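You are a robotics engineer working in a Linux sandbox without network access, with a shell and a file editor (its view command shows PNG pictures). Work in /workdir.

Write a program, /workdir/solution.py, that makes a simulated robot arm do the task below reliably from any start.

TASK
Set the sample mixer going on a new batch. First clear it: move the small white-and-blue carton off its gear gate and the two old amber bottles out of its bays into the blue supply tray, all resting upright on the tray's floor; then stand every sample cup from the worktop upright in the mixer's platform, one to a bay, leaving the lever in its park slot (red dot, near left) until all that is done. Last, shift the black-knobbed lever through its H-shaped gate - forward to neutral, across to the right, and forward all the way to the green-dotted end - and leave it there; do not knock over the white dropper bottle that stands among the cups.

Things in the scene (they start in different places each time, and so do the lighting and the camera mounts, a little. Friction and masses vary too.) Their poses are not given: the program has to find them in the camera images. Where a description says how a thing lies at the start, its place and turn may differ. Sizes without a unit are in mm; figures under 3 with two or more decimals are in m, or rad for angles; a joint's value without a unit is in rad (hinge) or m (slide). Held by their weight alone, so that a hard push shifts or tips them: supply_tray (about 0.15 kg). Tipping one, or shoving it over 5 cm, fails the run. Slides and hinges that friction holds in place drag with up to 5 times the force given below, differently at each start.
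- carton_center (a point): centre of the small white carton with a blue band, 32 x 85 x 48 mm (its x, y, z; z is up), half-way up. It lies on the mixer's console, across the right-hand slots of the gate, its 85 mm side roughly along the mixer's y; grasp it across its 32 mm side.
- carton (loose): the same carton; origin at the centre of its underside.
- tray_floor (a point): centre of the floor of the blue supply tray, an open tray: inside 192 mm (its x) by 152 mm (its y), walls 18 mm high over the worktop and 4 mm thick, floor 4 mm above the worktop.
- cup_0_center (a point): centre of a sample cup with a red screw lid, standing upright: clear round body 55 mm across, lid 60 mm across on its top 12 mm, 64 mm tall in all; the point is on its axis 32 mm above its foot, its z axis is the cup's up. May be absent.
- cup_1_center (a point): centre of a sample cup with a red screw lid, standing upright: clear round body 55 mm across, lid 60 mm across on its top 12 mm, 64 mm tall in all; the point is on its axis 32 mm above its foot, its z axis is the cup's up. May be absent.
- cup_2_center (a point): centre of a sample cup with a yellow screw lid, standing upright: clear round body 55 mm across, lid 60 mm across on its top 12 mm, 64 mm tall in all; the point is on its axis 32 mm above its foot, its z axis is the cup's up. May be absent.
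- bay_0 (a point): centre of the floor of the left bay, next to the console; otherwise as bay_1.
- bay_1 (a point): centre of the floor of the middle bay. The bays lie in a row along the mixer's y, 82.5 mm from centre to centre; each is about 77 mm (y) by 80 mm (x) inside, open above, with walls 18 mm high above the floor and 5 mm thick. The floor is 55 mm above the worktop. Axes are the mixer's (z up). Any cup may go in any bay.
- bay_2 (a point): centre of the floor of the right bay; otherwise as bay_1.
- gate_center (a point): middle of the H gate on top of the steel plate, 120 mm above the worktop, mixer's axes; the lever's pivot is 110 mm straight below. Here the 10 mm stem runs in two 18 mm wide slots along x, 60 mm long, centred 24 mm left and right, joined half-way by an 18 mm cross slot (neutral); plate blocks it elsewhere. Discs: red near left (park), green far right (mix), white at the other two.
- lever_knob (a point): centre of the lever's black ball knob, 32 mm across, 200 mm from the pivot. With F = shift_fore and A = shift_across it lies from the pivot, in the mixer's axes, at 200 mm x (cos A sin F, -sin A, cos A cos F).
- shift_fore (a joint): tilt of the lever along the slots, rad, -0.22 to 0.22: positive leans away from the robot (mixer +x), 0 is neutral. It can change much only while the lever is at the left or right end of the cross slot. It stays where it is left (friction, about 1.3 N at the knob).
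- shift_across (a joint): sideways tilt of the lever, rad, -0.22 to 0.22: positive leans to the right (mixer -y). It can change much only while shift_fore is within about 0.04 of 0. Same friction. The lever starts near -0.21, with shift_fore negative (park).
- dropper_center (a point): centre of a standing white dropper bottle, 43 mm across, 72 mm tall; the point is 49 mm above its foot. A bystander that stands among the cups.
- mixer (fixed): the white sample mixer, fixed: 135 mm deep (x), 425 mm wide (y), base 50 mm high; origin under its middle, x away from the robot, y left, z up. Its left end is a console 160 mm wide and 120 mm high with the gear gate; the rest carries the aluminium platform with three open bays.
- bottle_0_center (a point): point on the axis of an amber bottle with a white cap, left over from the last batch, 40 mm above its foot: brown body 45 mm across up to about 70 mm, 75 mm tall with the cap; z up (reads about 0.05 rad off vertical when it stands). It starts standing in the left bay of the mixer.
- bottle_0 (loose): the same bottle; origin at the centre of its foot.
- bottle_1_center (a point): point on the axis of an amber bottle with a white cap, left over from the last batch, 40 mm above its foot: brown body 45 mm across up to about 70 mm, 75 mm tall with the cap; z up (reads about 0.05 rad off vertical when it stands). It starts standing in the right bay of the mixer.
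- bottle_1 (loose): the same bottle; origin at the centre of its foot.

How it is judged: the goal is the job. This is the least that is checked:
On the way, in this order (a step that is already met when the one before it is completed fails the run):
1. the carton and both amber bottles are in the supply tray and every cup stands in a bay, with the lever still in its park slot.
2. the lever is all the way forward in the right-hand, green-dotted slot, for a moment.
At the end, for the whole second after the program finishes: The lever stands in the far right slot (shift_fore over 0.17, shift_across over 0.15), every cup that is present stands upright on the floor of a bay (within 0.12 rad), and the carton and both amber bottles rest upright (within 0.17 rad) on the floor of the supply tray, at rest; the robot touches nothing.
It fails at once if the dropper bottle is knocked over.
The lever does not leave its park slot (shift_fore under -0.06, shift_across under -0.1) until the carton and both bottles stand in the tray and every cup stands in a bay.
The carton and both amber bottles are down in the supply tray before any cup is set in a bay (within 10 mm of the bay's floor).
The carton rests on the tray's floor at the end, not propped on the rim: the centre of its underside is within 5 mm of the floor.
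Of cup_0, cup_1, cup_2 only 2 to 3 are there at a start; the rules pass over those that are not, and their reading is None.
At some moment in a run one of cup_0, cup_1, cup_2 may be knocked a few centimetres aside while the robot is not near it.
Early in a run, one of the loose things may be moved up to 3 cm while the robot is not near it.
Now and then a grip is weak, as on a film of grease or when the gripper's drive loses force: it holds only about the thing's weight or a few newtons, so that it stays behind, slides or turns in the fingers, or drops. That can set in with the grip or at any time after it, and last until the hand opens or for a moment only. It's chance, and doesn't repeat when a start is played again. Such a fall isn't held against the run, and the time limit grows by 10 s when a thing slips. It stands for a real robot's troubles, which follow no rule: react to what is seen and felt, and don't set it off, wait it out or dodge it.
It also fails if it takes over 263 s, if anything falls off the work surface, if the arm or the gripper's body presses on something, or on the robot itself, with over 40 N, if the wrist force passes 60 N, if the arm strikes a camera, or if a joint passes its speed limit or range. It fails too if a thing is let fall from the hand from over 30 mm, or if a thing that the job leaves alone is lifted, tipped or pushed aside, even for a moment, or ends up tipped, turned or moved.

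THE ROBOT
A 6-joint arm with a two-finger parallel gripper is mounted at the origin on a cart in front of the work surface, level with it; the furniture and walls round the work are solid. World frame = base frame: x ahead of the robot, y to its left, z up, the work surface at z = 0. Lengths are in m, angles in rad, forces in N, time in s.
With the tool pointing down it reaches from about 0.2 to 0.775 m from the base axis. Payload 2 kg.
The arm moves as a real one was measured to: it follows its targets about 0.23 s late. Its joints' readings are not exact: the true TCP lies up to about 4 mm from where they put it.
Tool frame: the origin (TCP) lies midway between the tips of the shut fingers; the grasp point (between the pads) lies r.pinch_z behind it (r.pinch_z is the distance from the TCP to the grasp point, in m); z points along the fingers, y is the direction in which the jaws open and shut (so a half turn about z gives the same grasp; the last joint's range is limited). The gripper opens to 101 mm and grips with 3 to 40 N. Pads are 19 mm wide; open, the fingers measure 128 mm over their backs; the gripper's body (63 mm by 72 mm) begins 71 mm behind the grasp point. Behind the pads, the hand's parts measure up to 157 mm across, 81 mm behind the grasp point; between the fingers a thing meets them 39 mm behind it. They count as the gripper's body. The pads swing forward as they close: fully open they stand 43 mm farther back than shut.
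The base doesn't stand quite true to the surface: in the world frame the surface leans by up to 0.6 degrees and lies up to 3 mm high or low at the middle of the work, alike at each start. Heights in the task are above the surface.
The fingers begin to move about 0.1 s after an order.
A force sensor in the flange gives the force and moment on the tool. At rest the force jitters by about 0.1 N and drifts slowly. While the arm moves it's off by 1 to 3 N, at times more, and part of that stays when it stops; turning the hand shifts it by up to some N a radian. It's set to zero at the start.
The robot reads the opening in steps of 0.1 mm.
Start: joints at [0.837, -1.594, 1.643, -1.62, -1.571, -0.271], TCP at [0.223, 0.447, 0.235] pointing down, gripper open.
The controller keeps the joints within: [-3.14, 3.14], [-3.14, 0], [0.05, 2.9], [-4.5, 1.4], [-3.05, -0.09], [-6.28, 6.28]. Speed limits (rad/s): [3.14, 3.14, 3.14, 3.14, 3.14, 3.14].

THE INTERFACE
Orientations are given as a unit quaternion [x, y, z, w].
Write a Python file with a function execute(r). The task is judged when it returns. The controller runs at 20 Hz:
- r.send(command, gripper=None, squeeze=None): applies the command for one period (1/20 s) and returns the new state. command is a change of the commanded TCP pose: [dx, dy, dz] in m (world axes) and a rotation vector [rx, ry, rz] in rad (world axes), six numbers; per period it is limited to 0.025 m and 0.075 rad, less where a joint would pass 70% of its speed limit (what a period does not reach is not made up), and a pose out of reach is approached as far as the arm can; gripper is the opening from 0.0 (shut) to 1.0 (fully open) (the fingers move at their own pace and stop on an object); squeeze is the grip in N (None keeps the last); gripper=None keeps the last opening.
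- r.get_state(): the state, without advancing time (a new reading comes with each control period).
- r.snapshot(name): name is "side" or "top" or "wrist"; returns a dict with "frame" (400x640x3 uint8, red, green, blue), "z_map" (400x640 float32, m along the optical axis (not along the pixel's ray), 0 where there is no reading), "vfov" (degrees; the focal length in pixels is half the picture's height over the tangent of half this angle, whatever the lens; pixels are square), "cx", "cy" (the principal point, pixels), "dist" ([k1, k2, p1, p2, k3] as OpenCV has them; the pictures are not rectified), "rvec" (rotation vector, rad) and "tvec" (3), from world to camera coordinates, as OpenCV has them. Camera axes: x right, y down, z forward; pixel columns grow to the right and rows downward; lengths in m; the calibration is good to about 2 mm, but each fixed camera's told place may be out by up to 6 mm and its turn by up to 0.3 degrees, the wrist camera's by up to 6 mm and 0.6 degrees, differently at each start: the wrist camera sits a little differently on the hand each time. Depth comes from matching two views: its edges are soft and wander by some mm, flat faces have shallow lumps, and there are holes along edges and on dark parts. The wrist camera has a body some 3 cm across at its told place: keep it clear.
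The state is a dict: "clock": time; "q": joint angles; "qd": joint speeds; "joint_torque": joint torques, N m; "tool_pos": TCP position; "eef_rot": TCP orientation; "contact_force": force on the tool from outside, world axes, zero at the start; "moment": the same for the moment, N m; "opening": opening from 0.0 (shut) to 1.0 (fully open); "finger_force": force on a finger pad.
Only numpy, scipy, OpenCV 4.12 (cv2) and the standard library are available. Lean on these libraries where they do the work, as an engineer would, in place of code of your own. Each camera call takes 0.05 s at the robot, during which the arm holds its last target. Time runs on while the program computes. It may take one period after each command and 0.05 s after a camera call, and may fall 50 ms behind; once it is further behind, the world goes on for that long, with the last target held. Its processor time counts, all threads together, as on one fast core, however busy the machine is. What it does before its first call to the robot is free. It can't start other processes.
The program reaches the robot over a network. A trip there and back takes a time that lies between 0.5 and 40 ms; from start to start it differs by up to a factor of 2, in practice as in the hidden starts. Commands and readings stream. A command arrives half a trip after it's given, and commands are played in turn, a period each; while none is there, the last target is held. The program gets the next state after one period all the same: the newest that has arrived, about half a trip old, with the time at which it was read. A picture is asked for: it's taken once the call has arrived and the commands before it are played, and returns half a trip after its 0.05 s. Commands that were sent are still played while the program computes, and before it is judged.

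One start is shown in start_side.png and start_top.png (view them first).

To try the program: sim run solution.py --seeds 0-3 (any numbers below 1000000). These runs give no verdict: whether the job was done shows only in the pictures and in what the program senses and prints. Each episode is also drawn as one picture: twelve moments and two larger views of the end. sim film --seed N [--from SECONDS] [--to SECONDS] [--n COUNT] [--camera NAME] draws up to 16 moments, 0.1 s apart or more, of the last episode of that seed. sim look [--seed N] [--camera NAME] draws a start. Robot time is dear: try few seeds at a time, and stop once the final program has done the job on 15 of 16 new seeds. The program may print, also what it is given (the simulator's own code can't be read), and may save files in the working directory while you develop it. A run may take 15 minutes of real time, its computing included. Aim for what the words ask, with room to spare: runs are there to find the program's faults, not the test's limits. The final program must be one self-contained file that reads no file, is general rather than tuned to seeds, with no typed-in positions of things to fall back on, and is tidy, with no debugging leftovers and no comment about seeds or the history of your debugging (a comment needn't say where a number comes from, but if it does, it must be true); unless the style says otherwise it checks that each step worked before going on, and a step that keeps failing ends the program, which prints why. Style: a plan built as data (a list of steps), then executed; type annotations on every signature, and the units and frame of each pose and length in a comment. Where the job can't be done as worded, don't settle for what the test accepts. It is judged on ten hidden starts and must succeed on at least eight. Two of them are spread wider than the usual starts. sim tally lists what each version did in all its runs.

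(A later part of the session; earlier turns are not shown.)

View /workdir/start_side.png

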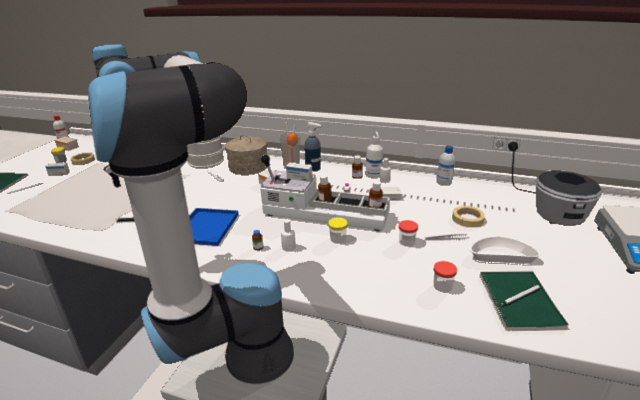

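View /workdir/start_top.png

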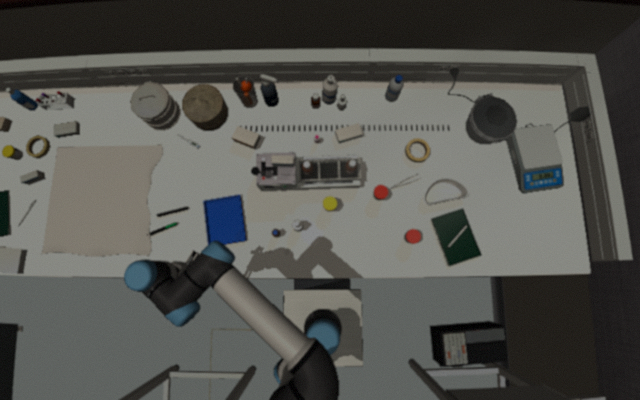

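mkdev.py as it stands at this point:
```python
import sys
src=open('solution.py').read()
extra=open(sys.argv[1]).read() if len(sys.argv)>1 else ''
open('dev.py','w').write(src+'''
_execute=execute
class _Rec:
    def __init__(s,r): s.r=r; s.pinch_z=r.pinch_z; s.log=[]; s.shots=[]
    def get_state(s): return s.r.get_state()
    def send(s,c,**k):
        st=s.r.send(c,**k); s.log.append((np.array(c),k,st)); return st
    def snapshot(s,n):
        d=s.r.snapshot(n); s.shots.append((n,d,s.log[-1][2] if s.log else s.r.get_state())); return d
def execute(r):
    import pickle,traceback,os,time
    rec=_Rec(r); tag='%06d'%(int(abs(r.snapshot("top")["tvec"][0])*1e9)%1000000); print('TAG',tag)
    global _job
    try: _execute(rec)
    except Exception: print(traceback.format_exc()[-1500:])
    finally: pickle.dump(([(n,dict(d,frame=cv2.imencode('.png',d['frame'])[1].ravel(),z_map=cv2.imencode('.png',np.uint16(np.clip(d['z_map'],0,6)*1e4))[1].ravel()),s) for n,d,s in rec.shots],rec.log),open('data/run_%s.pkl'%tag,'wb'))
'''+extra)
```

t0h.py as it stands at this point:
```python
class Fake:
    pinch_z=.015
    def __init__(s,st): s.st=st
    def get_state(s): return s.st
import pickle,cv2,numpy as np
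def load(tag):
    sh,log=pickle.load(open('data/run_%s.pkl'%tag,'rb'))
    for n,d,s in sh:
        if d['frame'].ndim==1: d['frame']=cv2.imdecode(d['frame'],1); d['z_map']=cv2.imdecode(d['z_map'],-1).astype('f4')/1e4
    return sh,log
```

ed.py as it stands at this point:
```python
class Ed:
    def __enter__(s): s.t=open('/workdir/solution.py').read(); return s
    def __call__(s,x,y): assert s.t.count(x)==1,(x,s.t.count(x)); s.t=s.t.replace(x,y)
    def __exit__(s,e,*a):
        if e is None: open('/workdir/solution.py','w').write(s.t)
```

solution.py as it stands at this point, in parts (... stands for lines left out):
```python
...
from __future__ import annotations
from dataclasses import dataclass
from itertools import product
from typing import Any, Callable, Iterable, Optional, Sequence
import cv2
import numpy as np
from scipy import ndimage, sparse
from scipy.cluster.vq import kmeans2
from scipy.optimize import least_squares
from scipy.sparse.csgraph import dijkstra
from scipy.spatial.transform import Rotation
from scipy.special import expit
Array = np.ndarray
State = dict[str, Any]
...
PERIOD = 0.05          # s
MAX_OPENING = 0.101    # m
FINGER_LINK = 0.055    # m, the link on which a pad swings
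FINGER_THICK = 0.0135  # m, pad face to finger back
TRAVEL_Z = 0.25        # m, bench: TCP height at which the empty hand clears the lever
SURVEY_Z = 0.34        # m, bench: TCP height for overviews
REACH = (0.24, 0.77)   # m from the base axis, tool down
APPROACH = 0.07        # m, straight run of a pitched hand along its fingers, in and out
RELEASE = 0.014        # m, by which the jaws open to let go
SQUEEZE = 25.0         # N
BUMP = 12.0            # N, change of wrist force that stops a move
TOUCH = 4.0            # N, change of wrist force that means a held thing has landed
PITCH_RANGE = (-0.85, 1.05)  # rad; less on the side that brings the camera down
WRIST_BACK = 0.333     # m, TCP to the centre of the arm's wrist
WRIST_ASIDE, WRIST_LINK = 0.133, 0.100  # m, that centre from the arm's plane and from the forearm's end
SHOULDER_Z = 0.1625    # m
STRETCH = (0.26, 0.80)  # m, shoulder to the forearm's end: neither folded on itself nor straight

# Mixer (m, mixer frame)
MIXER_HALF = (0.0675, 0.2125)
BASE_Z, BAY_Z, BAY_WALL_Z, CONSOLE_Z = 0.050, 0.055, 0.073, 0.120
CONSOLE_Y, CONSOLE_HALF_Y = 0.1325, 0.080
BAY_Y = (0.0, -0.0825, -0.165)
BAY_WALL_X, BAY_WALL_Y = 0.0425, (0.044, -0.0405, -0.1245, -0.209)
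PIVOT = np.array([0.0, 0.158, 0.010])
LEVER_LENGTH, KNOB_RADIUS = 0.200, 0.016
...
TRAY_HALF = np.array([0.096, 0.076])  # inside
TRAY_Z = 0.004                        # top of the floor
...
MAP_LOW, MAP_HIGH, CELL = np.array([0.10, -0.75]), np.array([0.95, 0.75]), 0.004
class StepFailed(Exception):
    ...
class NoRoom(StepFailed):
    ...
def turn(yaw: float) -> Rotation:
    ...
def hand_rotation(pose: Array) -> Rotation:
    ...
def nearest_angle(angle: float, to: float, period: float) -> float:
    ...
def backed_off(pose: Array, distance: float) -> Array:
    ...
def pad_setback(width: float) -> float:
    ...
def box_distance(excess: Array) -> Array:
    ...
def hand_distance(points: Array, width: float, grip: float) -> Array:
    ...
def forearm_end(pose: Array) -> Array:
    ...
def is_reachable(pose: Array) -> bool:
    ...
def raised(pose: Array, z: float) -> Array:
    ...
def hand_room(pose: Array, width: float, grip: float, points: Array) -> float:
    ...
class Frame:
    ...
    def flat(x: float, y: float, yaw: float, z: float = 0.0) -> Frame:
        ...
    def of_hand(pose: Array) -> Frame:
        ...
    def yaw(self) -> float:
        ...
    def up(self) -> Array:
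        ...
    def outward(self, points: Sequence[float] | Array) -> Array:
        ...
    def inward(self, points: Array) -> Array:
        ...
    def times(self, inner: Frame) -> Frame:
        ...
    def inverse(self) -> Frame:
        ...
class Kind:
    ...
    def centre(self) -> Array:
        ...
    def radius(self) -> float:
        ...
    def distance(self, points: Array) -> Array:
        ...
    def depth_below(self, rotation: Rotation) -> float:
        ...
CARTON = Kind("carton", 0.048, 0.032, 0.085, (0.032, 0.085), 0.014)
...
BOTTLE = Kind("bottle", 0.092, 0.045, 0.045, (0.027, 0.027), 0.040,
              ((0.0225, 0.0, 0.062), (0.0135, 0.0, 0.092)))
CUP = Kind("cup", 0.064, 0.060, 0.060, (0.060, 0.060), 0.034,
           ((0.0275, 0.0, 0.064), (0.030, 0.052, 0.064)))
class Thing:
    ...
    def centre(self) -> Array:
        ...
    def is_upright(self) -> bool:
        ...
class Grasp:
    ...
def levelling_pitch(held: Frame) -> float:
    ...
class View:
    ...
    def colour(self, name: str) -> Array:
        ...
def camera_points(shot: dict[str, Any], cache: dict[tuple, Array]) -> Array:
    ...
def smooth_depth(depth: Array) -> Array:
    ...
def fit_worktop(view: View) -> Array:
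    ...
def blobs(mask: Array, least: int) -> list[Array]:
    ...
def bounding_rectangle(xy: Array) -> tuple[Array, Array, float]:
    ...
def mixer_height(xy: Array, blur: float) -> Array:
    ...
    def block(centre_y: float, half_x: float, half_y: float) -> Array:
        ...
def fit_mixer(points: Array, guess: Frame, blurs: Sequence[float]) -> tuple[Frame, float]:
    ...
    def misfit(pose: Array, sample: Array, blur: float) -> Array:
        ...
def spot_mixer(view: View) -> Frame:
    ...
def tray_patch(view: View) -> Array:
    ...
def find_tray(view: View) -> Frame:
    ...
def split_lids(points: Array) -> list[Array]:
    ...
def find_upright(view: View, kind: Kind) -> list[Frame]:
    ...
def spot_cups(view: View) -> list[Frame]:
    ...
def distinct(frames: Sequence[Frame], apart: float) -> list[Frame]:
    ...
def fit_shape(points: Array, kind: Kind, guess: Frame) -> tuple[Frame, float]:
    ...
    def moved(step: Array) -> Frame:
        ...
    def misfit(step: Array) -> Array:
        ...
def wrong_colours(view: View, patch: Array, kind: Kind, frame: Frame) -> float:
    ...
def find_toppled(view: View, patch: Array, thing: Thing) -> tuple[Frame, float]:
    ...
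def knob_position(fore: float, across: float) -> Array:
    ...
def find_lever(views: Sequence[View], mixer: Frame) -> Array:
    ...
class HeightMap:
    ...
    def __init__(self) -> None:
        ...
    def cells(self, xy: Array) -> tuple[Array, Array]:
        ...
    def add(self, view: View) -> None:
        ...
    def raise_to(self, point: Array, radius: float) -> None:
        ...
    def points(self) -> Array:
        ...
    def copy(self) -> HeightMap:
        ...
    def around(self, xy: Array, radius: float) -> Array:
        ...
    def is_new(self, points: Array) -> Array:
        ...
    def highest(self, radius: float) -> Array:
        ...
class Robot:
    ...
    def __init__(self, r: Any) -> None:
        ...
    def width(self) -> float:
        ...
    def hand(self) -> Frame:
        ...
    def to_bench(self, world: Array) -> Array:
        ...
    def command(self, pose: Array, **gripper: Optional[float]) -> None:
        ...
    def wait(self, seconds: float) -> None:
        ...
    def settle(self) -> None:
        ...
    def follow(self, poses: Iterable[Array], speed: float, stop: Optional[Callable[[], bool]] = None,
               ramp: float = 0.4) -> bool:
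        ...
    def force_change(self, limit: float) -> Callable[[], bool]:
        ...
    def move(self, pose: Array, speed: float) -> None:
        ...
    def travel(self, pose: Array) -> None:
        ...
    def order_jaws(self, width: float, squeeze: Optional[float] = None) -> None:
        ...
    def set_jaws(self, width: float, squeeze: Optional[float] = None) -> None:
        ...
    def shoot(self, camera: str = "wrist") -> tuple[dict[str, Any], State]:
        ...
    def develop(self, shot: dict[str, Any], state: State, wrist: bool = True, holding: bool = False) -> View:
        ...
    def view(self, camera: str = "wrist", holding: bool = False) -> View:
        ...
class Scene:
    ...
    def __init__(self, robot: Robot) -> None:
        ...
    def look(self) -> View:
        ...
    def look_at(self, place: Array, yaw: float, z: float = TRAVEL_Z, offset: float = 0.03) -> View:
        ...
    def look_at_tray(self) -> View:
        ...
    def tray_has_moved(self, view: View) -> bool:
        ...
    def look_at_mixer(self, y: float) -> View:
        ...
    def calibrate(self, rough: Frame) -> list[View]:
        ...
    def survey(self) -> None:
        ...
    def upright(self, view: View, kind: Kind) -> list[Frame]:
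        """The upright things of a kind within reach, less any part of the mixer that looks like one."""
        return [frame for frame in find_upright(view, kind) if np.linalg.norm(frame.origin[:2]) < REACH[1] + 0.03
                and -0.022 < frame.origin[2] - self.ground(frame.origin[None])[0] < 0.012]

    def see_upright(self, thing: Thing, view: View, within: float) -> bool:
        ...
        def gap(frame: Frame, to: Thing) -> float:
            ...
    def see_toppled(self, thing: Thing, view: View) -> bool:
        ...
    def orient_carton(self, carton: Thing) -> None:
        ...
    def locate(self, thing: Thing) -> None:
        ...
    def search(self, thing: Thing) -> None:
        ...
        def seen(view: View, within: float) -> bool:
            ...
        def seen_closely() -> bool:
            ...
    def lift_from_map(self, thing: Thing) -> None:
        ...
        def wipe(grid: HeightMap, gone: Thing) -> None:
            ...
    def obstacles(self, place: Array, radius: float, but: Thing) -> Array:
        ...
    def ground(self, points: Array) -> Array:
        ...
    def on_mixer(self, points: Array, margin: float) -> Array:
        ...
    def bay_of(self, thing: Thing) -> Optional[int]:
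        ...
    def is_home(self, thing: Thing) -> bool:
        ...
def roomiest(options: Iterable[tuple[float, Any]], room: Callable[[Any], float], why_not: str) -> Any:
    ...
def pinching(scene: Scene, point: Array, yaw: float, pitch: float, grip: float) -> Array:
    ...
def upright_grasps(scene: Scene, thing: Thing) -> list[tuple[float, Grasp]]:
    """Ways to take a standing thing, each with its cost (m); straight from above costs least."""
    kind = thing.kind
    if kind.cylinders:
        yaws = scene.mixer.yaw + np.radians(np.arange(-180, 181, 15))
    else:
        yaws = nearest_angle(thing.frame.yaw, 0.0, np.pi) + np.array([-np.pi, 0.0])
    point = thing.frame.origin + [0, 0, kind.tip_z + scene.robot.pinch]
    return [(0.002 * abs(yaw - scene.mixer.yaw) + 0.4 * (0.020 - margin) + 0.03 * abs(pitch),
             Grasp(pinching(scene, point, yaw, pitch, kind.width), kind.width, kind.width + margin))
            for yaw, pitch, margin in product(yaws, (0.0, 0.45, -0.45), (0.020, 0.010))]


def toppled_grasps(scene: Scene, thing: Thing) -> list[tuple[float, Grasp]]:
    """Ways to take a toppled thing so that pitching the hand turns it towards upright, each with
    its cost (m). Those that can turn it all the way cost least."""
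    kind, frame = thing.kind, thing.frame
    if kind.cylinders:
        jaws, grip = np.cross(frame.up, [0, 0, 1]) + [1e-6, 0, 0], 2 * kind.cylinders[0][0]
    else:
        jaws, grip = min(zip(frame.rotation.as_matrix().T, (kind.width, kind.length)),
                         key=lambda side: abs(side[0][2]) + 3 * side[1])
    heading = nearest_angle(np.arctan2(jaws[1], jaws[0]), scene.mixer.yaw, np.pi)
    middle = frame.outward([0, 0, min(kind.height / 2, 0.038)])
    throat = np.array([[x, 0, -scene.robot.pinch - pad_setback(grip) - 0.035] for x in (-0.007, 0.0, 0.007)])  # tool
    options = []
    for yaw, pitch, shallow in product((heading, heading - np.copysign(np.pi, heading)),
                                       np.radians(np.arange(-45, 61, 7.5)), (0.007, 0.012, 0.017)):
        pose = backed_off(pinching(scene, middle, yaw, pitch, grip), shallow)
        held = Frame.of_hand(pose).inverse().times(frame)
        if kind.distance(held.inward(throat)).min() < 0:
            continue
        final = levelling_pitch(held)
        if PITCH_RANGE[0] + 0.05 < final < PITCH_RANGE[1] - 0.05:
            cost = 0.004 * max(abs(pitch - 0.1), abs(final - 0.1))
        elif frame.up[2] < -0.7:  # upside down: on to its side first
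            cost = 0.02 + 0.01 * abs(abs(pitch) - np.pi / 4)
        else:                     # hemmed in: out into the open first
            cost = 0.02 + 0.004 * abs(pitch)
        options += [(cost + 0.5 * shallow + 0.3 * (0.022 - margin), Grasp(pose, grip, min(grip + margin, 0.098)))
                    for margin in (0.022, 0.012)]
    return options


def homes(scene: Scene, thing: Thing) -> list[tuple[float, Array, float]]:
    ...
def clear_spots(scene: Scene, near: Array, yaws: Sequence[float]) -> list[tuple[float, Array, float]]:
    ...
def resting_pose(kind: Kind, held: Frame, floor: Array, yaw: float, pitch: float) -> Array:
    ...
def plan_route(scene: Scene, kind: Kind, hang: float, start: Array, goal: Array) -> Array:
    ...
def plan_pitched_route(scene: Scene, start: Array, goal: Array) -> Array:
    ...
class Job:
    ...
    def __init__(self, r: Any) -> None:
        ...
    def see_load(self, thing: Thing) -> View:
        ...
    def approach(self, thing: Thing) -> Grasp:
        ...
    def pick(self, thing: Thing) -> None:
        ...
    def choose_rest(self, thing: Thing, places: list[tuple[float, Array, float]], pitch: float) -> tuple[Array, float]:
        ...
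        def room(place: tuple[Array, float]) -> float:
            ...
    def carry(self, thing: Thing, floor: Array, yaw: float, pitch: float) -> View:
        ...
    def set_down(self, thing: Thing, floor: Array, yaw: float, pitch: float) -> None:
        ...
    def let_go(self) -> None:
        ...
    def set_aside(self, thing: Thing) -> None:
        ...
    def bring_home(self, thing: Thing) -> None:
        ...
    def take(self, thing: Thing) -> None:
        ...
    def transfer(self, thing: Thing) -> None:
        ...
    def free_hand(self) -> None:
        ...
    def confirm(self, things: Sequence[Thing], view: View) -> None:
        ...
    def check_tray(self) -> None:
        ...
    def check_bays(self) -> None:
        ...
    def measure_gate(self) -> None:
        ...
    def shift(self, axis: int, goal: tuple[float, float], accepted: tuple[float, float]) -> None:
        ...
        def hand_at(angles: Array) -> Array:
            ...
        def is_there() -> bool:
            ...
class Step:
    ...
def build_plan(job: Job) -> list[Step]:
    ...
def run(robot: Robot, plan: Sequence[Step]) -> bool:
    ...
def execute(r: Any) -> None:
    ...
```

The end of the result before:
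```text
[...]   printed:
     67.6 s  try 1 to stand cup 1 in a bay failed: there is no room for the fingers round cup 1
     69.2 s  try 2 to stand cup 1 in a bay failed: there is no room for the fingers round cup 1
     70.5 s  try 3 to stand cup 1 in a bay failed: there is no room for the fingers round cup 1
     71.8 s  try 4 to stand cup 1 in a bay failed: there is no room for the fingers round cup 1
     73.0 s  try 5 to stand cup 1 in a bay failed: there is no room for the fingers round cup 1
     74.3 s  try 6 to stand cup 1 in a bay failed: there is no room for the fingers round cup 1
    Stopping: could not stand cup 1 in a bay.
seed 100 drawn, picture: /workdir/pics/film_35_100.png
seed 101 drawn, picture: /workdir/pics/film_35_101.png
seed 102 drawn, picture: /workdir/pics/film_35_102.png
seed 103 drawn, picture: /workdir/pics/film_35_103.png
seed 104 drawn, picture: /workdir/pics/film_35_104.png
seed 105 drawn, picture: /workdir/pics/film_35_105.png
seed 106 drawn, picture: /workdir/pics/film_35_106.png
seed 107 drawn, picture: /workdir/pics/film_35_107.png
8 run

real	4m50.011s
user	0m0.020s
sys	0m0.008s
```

```bash
cd /workdir; rm data/run_*; cat > x_s.py <<'E'

def build_plan(job):
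    job.scene.look_at_mixer(BAY_Y[1]); job.scene.look_at(job.scene.things[3].centre,job.scene.mixer.yaw); return []
_run=run
def run(robot,plan): return _run(robot,[Step(s.title,s.action,s.arguments,1) for s in plan])
E
python3 mkdev.py x_s.py; sim run dev.py --seeds 100,103,106 | grep -v peaks; cat > t10.py <<'E'
import solution as S,sys,glob
from t0h import *
for fn in sorted(glob.glob('data/run_*')):
    sh,log=load(fn[9:15]); rb=S.Robot(Fake(sh[0][2])); m=S.spot_mixer(rb.develop(sh[0][1],sh[0][2],False))
    for n,d,s in sh[1:4]:
        v=rb.develop(d,s); print(fn,[m.inward(f.origin).round(3).tolist() for f in S.find_upright(v,S.BOTTLE)])
E
python3 t10.py
```

View /workdir/pics/film_35_107.png

```text
seed 100: ran (10.19 s, 0.92 s of it while the program computed)
  printed:
    TAG 251986
      8.1 s  try 1 to survey the scene failed: found 3 of 2 bottle(s) on the mixer
    Stopping: could not survey the scene.
seed 103: ran (10.05 s, 0.85 s of it while the program computed)
  printed:
    TAG 378397
      8.1 s  try 1 to survey the scene failed: found 3 of 2 bottle(s) on the mixer
    Stopping: could not survey the scene.
seed 106: ran (9.99 s, 0.82 s of it while the program computed)
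  printed:
    TAG 065827
      8.0 s  try 1 to survey the scene failed: found 3 of 2 bottle(s) on the mixer
    Stopping: could not survey the scene.
seed 100 drawn, picture: /workdir/pics/film_38_100.png
seed 103 drawn, picture: /workdir/pics/film_38_103.png
seed 106 drawn, picture: /workdir/pics/film_38_106.png
3 run
data/run_065827.pkl [[-0.003, -0.002, 0.056]]
data/run_065827.pkl [[0.011, -0.165, 0.055], [0.001, -0.003, 0.055], [-0.027, 0.199, 0.124]]
data/run_065827.pkl [[0.354, 0.058, -0.004], [0.001, 0.001, 0.055]]
data/run_251986.pkl [[0.312, 0.118, -0.003], [-0.008, 0.023, 0.054]]
data/run_251986.pkl [[-0.001, -0.154, 0.056], [-0.008, 0.018, 0.054], [-0.026, 0.21, 0.121]]
data/run_251986.pkl [[0.317, 0.112, -0.001], [-0.003, 0.017, 0.054], [0.005, -0.156, 0.055]]
data/run_378397.pkl [[0.375, -0.043, -0.003], [-0.004, -0.011, 0.054]]
data/run_378397.pkl [[-0.001, -0.168, 0.055], [-0.002, -0.02, 0.054], [-0.033, 0.182, 0.122]]
data/run_378397.pkl [[0.385, -0.051, -0.001], [0.005, -0.017, 0.054], [0.006, -0.166, 0.055]]
```

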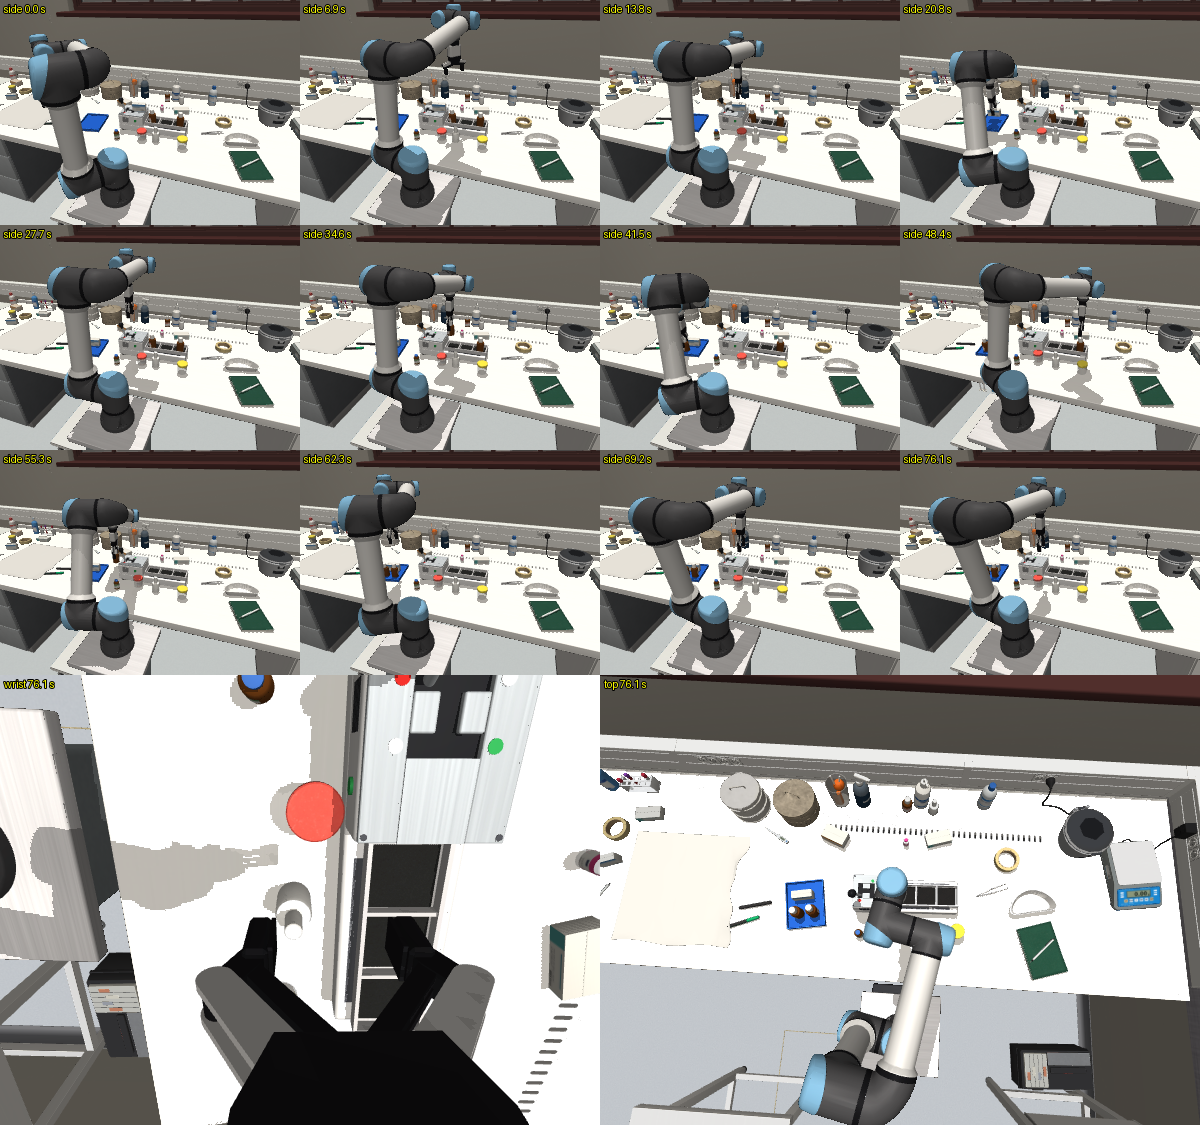

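```bash
cd /workdir; python3 - <<'E'
from ed import Ed
with Ed() as rep:
    rep('''        return [frame for frame in find_upright(view, kind) if np.linalg.norm(frame.origin[:2]) < REACH[1] + 0.03
''','''        knob = self.mixer.outward(knob_position(*self.lever))  # as high over the console as a bottle's cap
        return [frame for frame in find_upright(view, kind) if np.linalg.norm(frame.origin[:2]) < REACH[1] + 0.03
                and np.linalg.norm(frame.origin + [0, 0, kind.height] - knob) > 2 * KNOB_RADIUS
''')
E
python3 mkdev.py x_s.py; sim run dev.py --seeds 107 | grep -v peaks
cat > t11.py <<'E'
import solution as S,sys,glob,os
from t0h import *
def scene(tag):
    sh,log=load(tag)
    class Rep:
        pinch_z=.015
        def __init__(s): s.i=0;s.k=0
        def get_state(s): return sh[0][2]
        def send(s,c,**k): s.i+=1; return log[min(s.i-1,len(log)-1)][2]
        def snapshot(s,n): s.k+=1; return sh[s.k-1][1]
    job=S.Job(Rep()); job.scene.survey(); return job,sh
if __name__=='__main__':
    job,sh=scene(max(glob.glob('data/run_*'),key=os.path.getmtime)[9:15]); sc=job.scene
    sc.look_at_mixer(S.BAY_Y[1]); th=sc.things[3]; sc.locate(th); print(th.centre,sc.mixer.inward(th.centre))
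    pts=sc.obstacles(th.centre,.3,th); res=[]
    for c,g in S.upright_grasps(sc,th):
        r=S.hand_room(g.pose,g.width,g.grip,pts); h=S.Frame.of_hand(g.pose); d=S.hand_distance(h.inward(pts),g.width,g.grip); p=pts[d.argmin()]
        res.append((round(r,4),round(float(d.min()),4),round(float(c),3),g.pose.round(3).tolist(),g.width,sc.mixer.inward(p).round(3).tolist(),h.inward(p).round(3).tolist()))
    for x in sorted(res)[::-1][:8]: print(x)
    print(); 
    for x in sorted(res,key=lambda x:-x[1])[:4]: print(x)
    g=S.roomiest(S.upright_grasps(sc,th),lambda g:S.hand_room(g.pose,g.width,g.grip,pts),'x'); print(g,S.hand_room(g.pose,g.width,g.grip,pts))
E
python3 t11.py
```

```text
seed 107: ran (16.77 s, 0.88 s of it while the program computed)
  printed:
    TAG 706541
     11.0 s  done: survey the scene
    The mixer is loaded and in gear.
seed 107 drawn, picture: /workdir/pics/film_39_107.png
1 run
[0.42110269 0.04036215 0.03298874] [-0.12547782  0.03937521  0.03298874]
(0.0177, 0.0177, 0.009, [0.421, 0.04, 0.024, 2.397, 0.0], 0.06999999999999999, [-0.064, 0.056, 0.122], [-0.056, -0.031, -0.098])
(0.0177, 0.0177, 0.006, [0.421, 0.04, 0.024, -0.744, 0.0], 0.06999999999999999, [-0.064, 0.056, 0.122], [0.056, 0.031, -0.098])
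(0.0148, 0.0148, 0.005, [0.421, 0.04, 0.024, 2.397, 0.0], 0.08, [-0.066, 0.009, 0.05], [-0.02, -0.064, -0.026])
(0.0148, 0.0148, 0.002, [0.421, 0.04, 0.024, -0.744, 0.0], 0.08, [-0.066, 0.009, 0.05], [0.02, 0.064, -0.026])
(0.014, 0.014, 0.008, [0.421, 0.04, 0.024, 2.135, 0.0], 0.06999999999999999, [-0.116, -0.037, 0.099], [0.03, -0.071, -0.075])
(0.014, 0.014, 0.004, [0.421, 0.04, 0.024, 2.135, 0.0], 0.08, [-0.116, -0.037, 0.099], [0.03, -0.071, -0.075])
(0.0129, 0.0129, 0.006, [0.421, 0.04, 0.024, -1.006, 0.0], 0.06999999999999999, [-0.003, 0.074, 0.17], [0.123, 0.031, -0.147])
(0.0129, 0.0129, 0.002, [0.421, 0.04, 0.024, -1.006, 0.0], 0.08, [-0.003, 0.074, 0.17], [0.123, 0.031, -0.147])

(-1.0, 0.02, 0.022, [0.431, 0.035, 0.027, -2.053, -0.45], 0.06999999999999999, [-0.131, -0.025, 0.057], [0.027, 0.058, -0.02])
(-1.0, 0.02, 0.02, [0.431, 0.035, 0.027, 1.088, 0.45], 0.06999999999999999, [-0.131, -0.025, 0.057], [-0.027, -0.058, -0.02])
(-1.0, 0.018, 0.018, [0.431, 0.035, 0.027, -2.053, -0.45], 0.08, [-0.131, -0.025, 0.057], [0.027, 0.058, -0.02])
(-1.0, 0.018, 0.016, [0.431, 0.035, 0.027, 1.088, 0.45], 0.08, [-0.131, -0.025, 0.057], [-0.027, -0.058, -0.02])
Grasp(pose=array([ 0.42110269,  0.04036215,  0.02393819, -0.7443475 ,  0.        ]), grip=0.06, width=0.08) 0.014780973319618819
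```

```bash
cd /workdir; python3 - <<'E'
from ed import Ed
with Ed() as rep:
    rep('''    point = thing.frame.origin + [0, 0, kind.tip_z + scene.robot.pinch]
    return [(0.002 * abs(yaw - scene.mixer.yaw) + 0.4 * (0.020 - margin) + 0.03 * abs(pitch),
             Grasp(pinching(scene, point, yaw, pitch, kind.width), kind.width, kind.width + margin))
            for yaw, pitch, margin in product(yaws, (0.0, 0.45, -0.45), (0.020, 0.010))]
''','''    options = []
    for yaw, pitch, higher in product(yaws, (0.0, 0.22, -0.22, 0.45, -0.45), (0.0, 0.011)):
        point = thing.frame.origin + [0, 0, kind.tip_z + scene.robot.pinch + higher]
        pose = pinching(scene, point, yaw, pitch, kind.width)
        cost = 0.002 * abs(yaw - scene.mixer.yaw) + 0.03 * abs(pitch) + 0.7 * higher
        options += [(cost + 0.4 * (0.020 - margin), Grasp(pose, kind.width, kind.width + margin))
                    for margin in (0.020, 0.010)]
    return options
''')
    rep("STRETCH = (0.26, 0.80)","STRETCH = (0.22, 0.80)")
E
cat > t12.py <<'E'
from t11 import *
import time
job,sh=scene('706541'); sc=job.scene; sc.look_at_mixer(S.BAY_Y[1]); th=sc.things[3]; sc.locate(th); sc.lift_from_map(th)
for b in sc.things[:3]: sc.lift_from_map(b)
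for x in (-.098,-.108):
  for y in (.21,.18,.14,.10,.07,.05,.03,.01,-.1,-.2):
    th.frame=S.Frame.flat(*sc.mixer.outward([x,y,0])[:2],0); pts=sc.obstacles(th.centre,.3,th); t=time.time()
    try:
        g=S.roomiest(S.upright_grasps(sc,th),lambda g:S.hand_room(g.pose,g.width,g.grip,pts),'x'); print(x,y,g.pose[2:].round(3),g.width.__round__(3),round(S.hand_room(g.pose,g.width,g.grip,pts),4),round(time.time()-t,2))
    except S.NoRoom: print(x,y,'NONE',round(time.time()-t,2))
E
python3 t12.py
```

```text
-0.098 0.21 [0.024 1.612 0.22 ] 0.08 0.0121 0.38
-0.098 0.18 [0.024 1.612 0.22 ] 0.08 0.007 0.73
-0.098 0.14 [0.024 1.35  0.22 ] 0.08 0.006 0.82
-0.098 0.1 [0.026 1.612 0.45 ] 0.08 0.0145 0.81
-0.098 0.07 [ 0.024 -1.53  -0.22 ] 0.08 0.007 0.95
-0.098 0.05 [ 0.024 -1.268 -0.22 ] 0.08 0.0066 0.96
-0.098 0.03 [ 0.024 -1.268 -0.22 ] 0.08 0.0054 1.05
-0.098 0.01 [ 0.023 -1.268  0.   ] 0.08 0.0054 0.53
-0.098 -0.1 [0.023 1.35  0.   ] 0.08 0.0059 0.4
-0.098 -0.2 [ 0.023 -1.53   0.   ] 0.08 0.0159 0.04
-0.108 0.21 [0.024 1.612 0.22 ] 0.08 0.0188 0.22
-0.108 0.18 [0.024 1.612 0.22 ] 0.08 0.0162 0.23
-0.108 0.14 [0.024 1.35  0.22 ] 0.08 0.0147 0.25
-0.108 0.1 [ 0.024 -1.53  -0.22 ] 0.08 0.0158 0.29
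-0.108 0.07 [ 0.024 -1.53  -0.22 ] 0.08 0.0159 0.3
-0.108 0.05 [ 0.024 -1.53  -0.22 ] 0.08 0.012 0.5
-0.108 0.03 [ 0.023 -1.268  0.   ] 0.08 0.0089 0.23
-0.108 0.01 [ 0.023 -1.006  0.   ] 0.08 0.0052 0.42
-0.108 -0.1 [0.023 1.088 0.   ] 0.08 0.0041 0.48
-0.108 -0.2 [ 0.023 -1.268  0.   ] 0.08 0.0124 0.08
```

```bash
cd /workdir; python3 - <<'E'
from ed import Ed
with Ed() as rep:
    a=rep.t.index("    needed = np.max([grid.highest(kind.radius"); b=rep.t.index("    astray = (np.linalg")
    rep.t=rep.t[:a]+'''    dip = max(-start[4], -goal[4], 0.0)  # rad, by which the camera is pitched down
    needed = np.max([grid.highest(kind.radius + 0.012) + hang + 0.018,                # the thing
                     grid.highest(kind.width / 2 + 0.028) + 0.008,                    # the fingers
                     grid.highest(kind.width / 2 + 0.048) - 0.020,                    # their links
                     grid.highest(0.130 + 0.17 * dip) - 0.135 + 0.11 * dip], axis=0)  # the camera
'''+rep.t[b:]
E
time sim run solution.py --seeds 100,103,106,107 > f2.txt; grep -v "done:" f2.txt
```

```text
seed 100: ran (159.46 s, 0.97 s of it while the program computed)
  peaks (forces smoothed over 0.04 s; joint_speed as a share of its limit): {'wrist_N': 17.74, 'joint_speed': 0.4}
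  printed:
     76.5 s  try 1 to stand cup 1 in a bay failed: the grip on cup 1 is weak
    The mixer is loaded and in gear.
seed 103: ran (128.02 s, 1.14 s of it while the program computed)
  peaks (forces smoothed over 0.04 s; joint_speed as a share of its limit): {'wrist_N': 15.04, 'joint_speed': 0.4}
  printed:
    The mixer is loaded and in gear.
seed 106: ran (143.23 s, 1.1 s of it while the program computed)
  peaks (forces smoothed over 0.04 s; joint_speed as a share of its limit): {'wrist_N': 14.55, 'joint_speed': 0.42}
  printed:
    The mixer is loaded and in gear.
seed 107: ran (141.27 s, 1.72 s of it while the program computed)
  peaks (forces smoothed over 0.04 s; joint_speed as a share of its limit): {'wrist_N': 13.91, 'joint_speed': 0.48}
  printed:
     90.9 s  try 1 to stand cup 2 in a bay failed: the grip on cup 2 is weak
    The mixer is loaded and in gear.
seed 100 drawn, picture: /workdir/pics/film_43_100.png
seed 103 drawn, picture: /workdir/pics/film_43_103.png
seed 106 drawn, picture: /workdir/pics/film_43_106.png
seed 107 drawn, picture: /workdir/pics/film_43_107.png
4 run

real	3m34.179s
user	0m0.028s
sys	0m0.011s
```

```bash
cd /workdir; md5sum solution.py; sim run solution.py --seeds 200-207 > f3.txt; grep -v -e "done:" -e printed -e drawn f3.txt
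```

```text
1a51c97635ee747fb3ead77d61068094  solution.py
seed 200: ran (143.64 s, 1.09 s of it while the program computed)
  peaks (forces smoothed over 0.04 s; joint_speed as a share of its limit): {'wrist_N': 24.28, 'joint_speed': 0.4}
    The mixer is loaded and in gear.
seed 201: ran (147.1 s, 0.97 s of it while the program computed)
  peaks (forces smoothed over 0.04 s; joint_speed as a share of its limit): {'wrist_N': 16.18, 'joint_speed': 0.4}
    The mixer is loaded and in gear.
seed 202: ran (149.82 s, 1.01 s of it while the program computed)
  peaks (forces smoothed over 0.04 s; joint_speed as a share of its limit): {'wrist_N': 18.14, 'joint_speed': 0.45}
    The mixer is loaded and in gear.
seed 203: ran (133.23 s, 1.0 s of it while the program computed)
  peaks (forces smoothed over 0.04 s; joint_speed as a share of its limit): {'wrist_N': 14.38, 'joint_speed': 0.4}
    The mixer is loaded and in gear.
seed 204: ran (144.49 s, 1.27 s of it while the program computed)
  peaks (forces smoothed over 0.04 s; joint_speed as a share of its limit): {'wrist_N': 16.4, 'joint_speed': 0.42}
    The mixer is loaded and in gear.
seed 205: ran (132.87 s, 0.97 s of it while the program computed)
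  peaks (forces smoothed over 0.04 s; joint_speed as a share of its limit): {'wrist_N': 15.05, 'joint_speed': 0.4}
    The mixer is loaded and in gear.
seed 206: ran (153.06 s, 0.98 s of it while the program computed)
  peaks (forces smoothed over 0.04 s; joint_speed as a share of its limit): {'wrist_N': 16.91, 'joint_speed': 0.4}
     71.3 s  try 1 to stand cup 1 in a bay failed: the grip on cup 1 is weak
    The mixer is loaded and in gear.
seed 207: ran (150.95 s, 1.0 s of it while the program computed)
  peaks (forces smoothed over 0.04 s; joint_speed as a share of its limit): {'wrist_N': 23.27, 'joint_speed': 0.41}
    The mixer is loaded and in gear.
8 run
```

```bash
cd /workdir; sim run solution.py --seeds 208-215 > f4.txt; grep -v -e "done:" -e printed -e drawn f4.txt; python3 - <<'E'
import cv2,re,numpy as np
for k,f in enumerate(('f3.txt','f4.txt')):
    ims=[]
    for s,p in re.findall(r'seed (\d+) drawn, picture: (\S+)',open(f).read()):
        im=cv2.imread(p); w=cv2.resize(im[675:,:600],(400,300)); t=cv2.resize(im[790:1010,720:1060],(464,300),interpolation=2)
        x=np.hstack([w,t]); cv2.putText(x,s,(5,290),0,.9,(0,0,255),2); ims.append(x)
    cv2.imwrite(f'pics/end{k}.png',np.vstack([np.hstack(ims[i:i+2]) for i in range(0,8,2)]))
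E
```

View /workdir/pics/end0.png

View /workdir/pics/end1.png

```text
seed 208: ran (136.91 s, 1.03 s of it while the program computed)
  peaks (forces smoothed over 0.04 s; joint_speed as a share of its limit): {'wrist_N': 18.13, 'joint_speed': 0.4}
    The mixer is loaded and in gear.
seed 209: ran (139.62 s, 1.62 s of it while the program computed)
  peaks (forces smoothed over 0.04 s; joint_speed as a share of its limit): {'wrist_N': 14.11, 'joint_speed': 0.41}
      7.9 s  try 1 to survey the scene failed: found 1 cups
    The mixer is loaded and in gear.
seed 210: ran (143.46 s, 1.03 s of it while the program computed)
  peaks (forces smoothed over 0.04 s; joint_speed as a share of its limit): {'wrist_N': 14.54, 'joint_speed': 0.4}
    The mixer is loaded and in gear.
seed 211: ran (143.96 s, 1.04 s of it while the program computed)
  peaks (forces smoothed over 0.04 s; joint_speed as a share of its limit): {'wrist_N': 15.7, 'joint_speed': 0.4}
    The mixer is loaded and in gear.
seed 212: ran (137.22 s, 1.01 s of it while the program computed)
  peaks (forces smoothed over 0.04 s; joint_speed as a share of its limit): {'wrist_N': 15.13, 'joint_speed': 0.42}
     34.1 s  try 1 to move bottle 1 to the tray failed: the grip on bottle 1 is weak
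    The mixer is loaded and in gear.
seed 213: ran (147.9 s, 0.97 s of it while the program computed)
  peaks (forces smoothed over 0.04 s; joint_speed as a share of its limit): {'wrist_N': 12.88, 'joint_speed': 0.4}
    The mixer is loaded and in gear.
seed 214: ran (142.44 s, 1.05 s of it while the program computed)
  peaks (forces smoothed over 0.04 s; joint_speed as a share of its limit): {'wrist_N': 17.38, 'joint_speed': 0.4}
    The mixer is loaded and in gear.
seed 215: ran (145.88 s, 1.01 s of it while the program computed)
  peaks (forces smoothed over 0.04 s; joint_speed as a share of its limit): {'wrist_N': 14.28, 'joint_speed': 0.4}
    The mixer is loaded and in gear.
8 run
```

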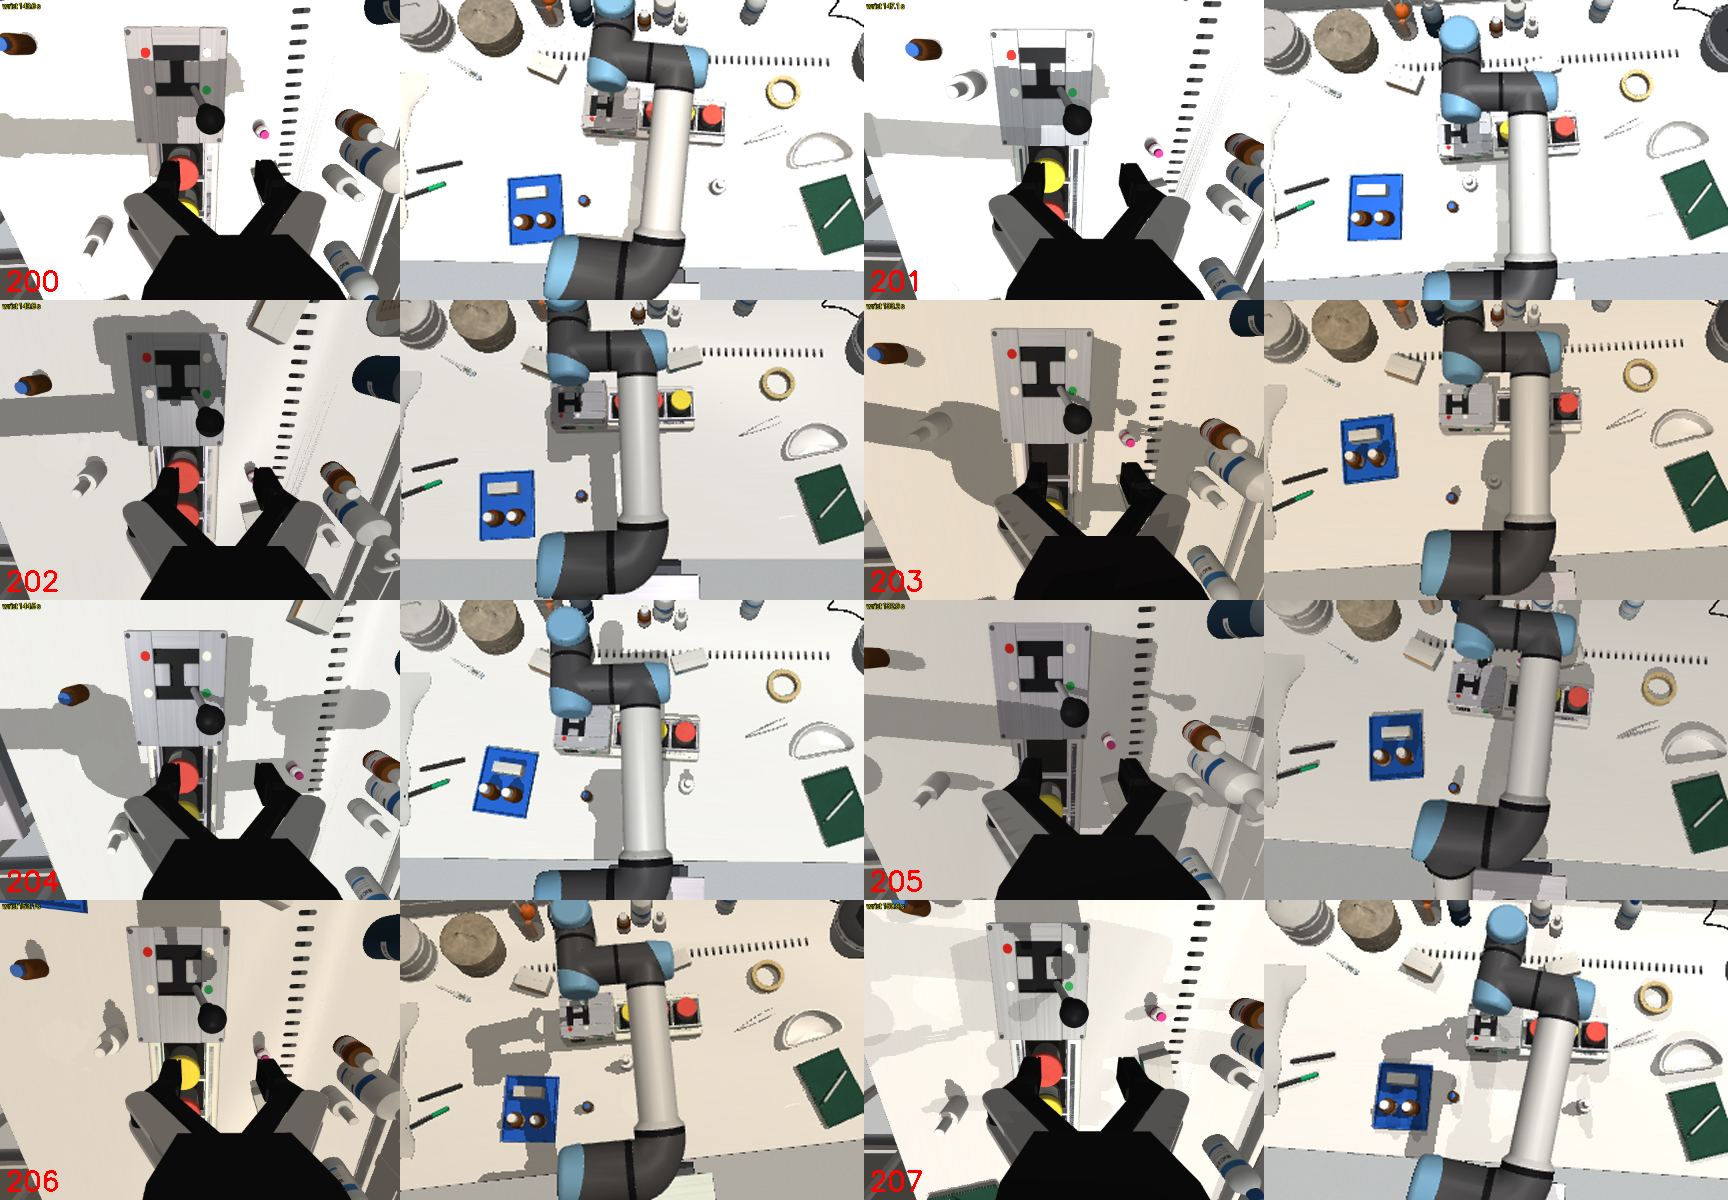

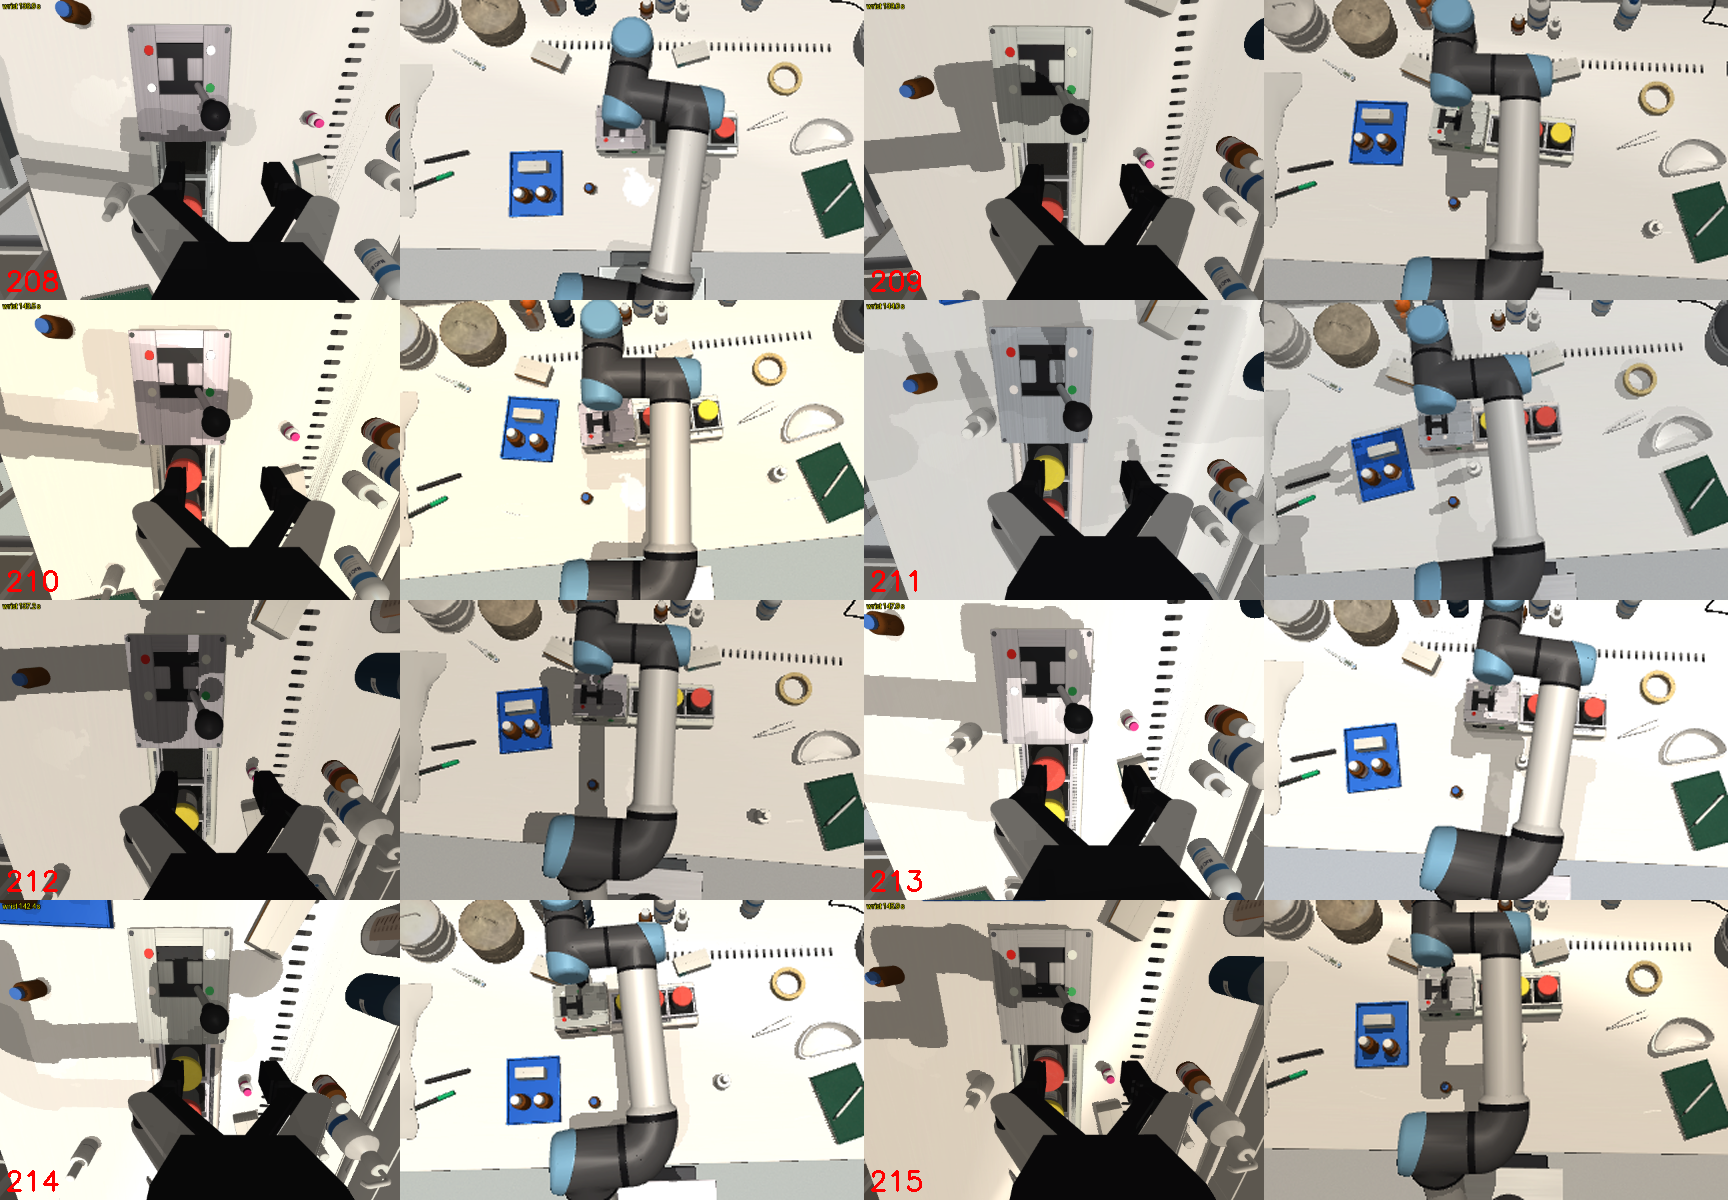

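```bash
cd /workdir; md5sum solution.py; sim tally | tail -25; grep -n -i -E "seed|DEV\b|debug|open\(" solution.py; python3 - <<'E'
import ast
t=ast.parse(open('/workdir/solution.py').read())
print([f.name for f in ast.walk(t) if isinstance(f,ast.FunctionDef) and (f.returns is None or any(a.annotation is None and a.arg!='self' for a in f.args.args))])
E
mkdir -p dev && mv ex?.py t*.py v*.py g.py x_*.py dev?.py dev.py ed.py mkdev.py solution_dev.py *.txt data dev/; rm -rf __pycache__; ls
```

```text
1a51c97635ee747fb3ead77d61068094  solution.py
versions 1-7: 12 runs
version 8, dev.py: 1 runs, on seeds 3; peak wrist force 22 N, highest fall 64 mm
version 9, devd.py: 1 runs, on seeds 3; peak wrist force 17 N, highest fall 125 mm
version 10, devl.py: 1 runs, on seeds 4; peak wrist force 29 N, highest fall 0 mm
version 11, dev.py: 8 runs, on seeds 10-17; peak wrist force 26 N, highest fall 0 mm
version 12, devd.py: 1 runs, on seeds 17; peak wrist force 21 N, highest fall 14 mm
version 13, devl.py: 1 runs, on seeds 14; peak wrist force 16 N, highest fall 32 mm
version 14, devd.py: 1 runs, on seeds 17; peak wrist force 20 N, highest fall 19 mm
version 15, devd.py: 1 runs, on seeds 17; peak wrist force 21 N, highest fall 18 mm
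version 16, solution.py: 8 runs, on seeds 100-107; peak wrist force 19 N, highest fall 0 mm
version 17, dev.py: 3 runs, on seeds 100,103,106; peak wrist force 1 N, highest fall 0 mm
version 18, dev.py: 1 runs, on seeds 107; peak wrist force 1 N, highest fall 0 mm
version 19, solution.py as it stands: 20 runs, on seeds 100,103,106-107,200-215; peak wrist force 24 N, highest fall 0 mm
[]
dev
pics
solution.py
start_side.png
start_top.png
```

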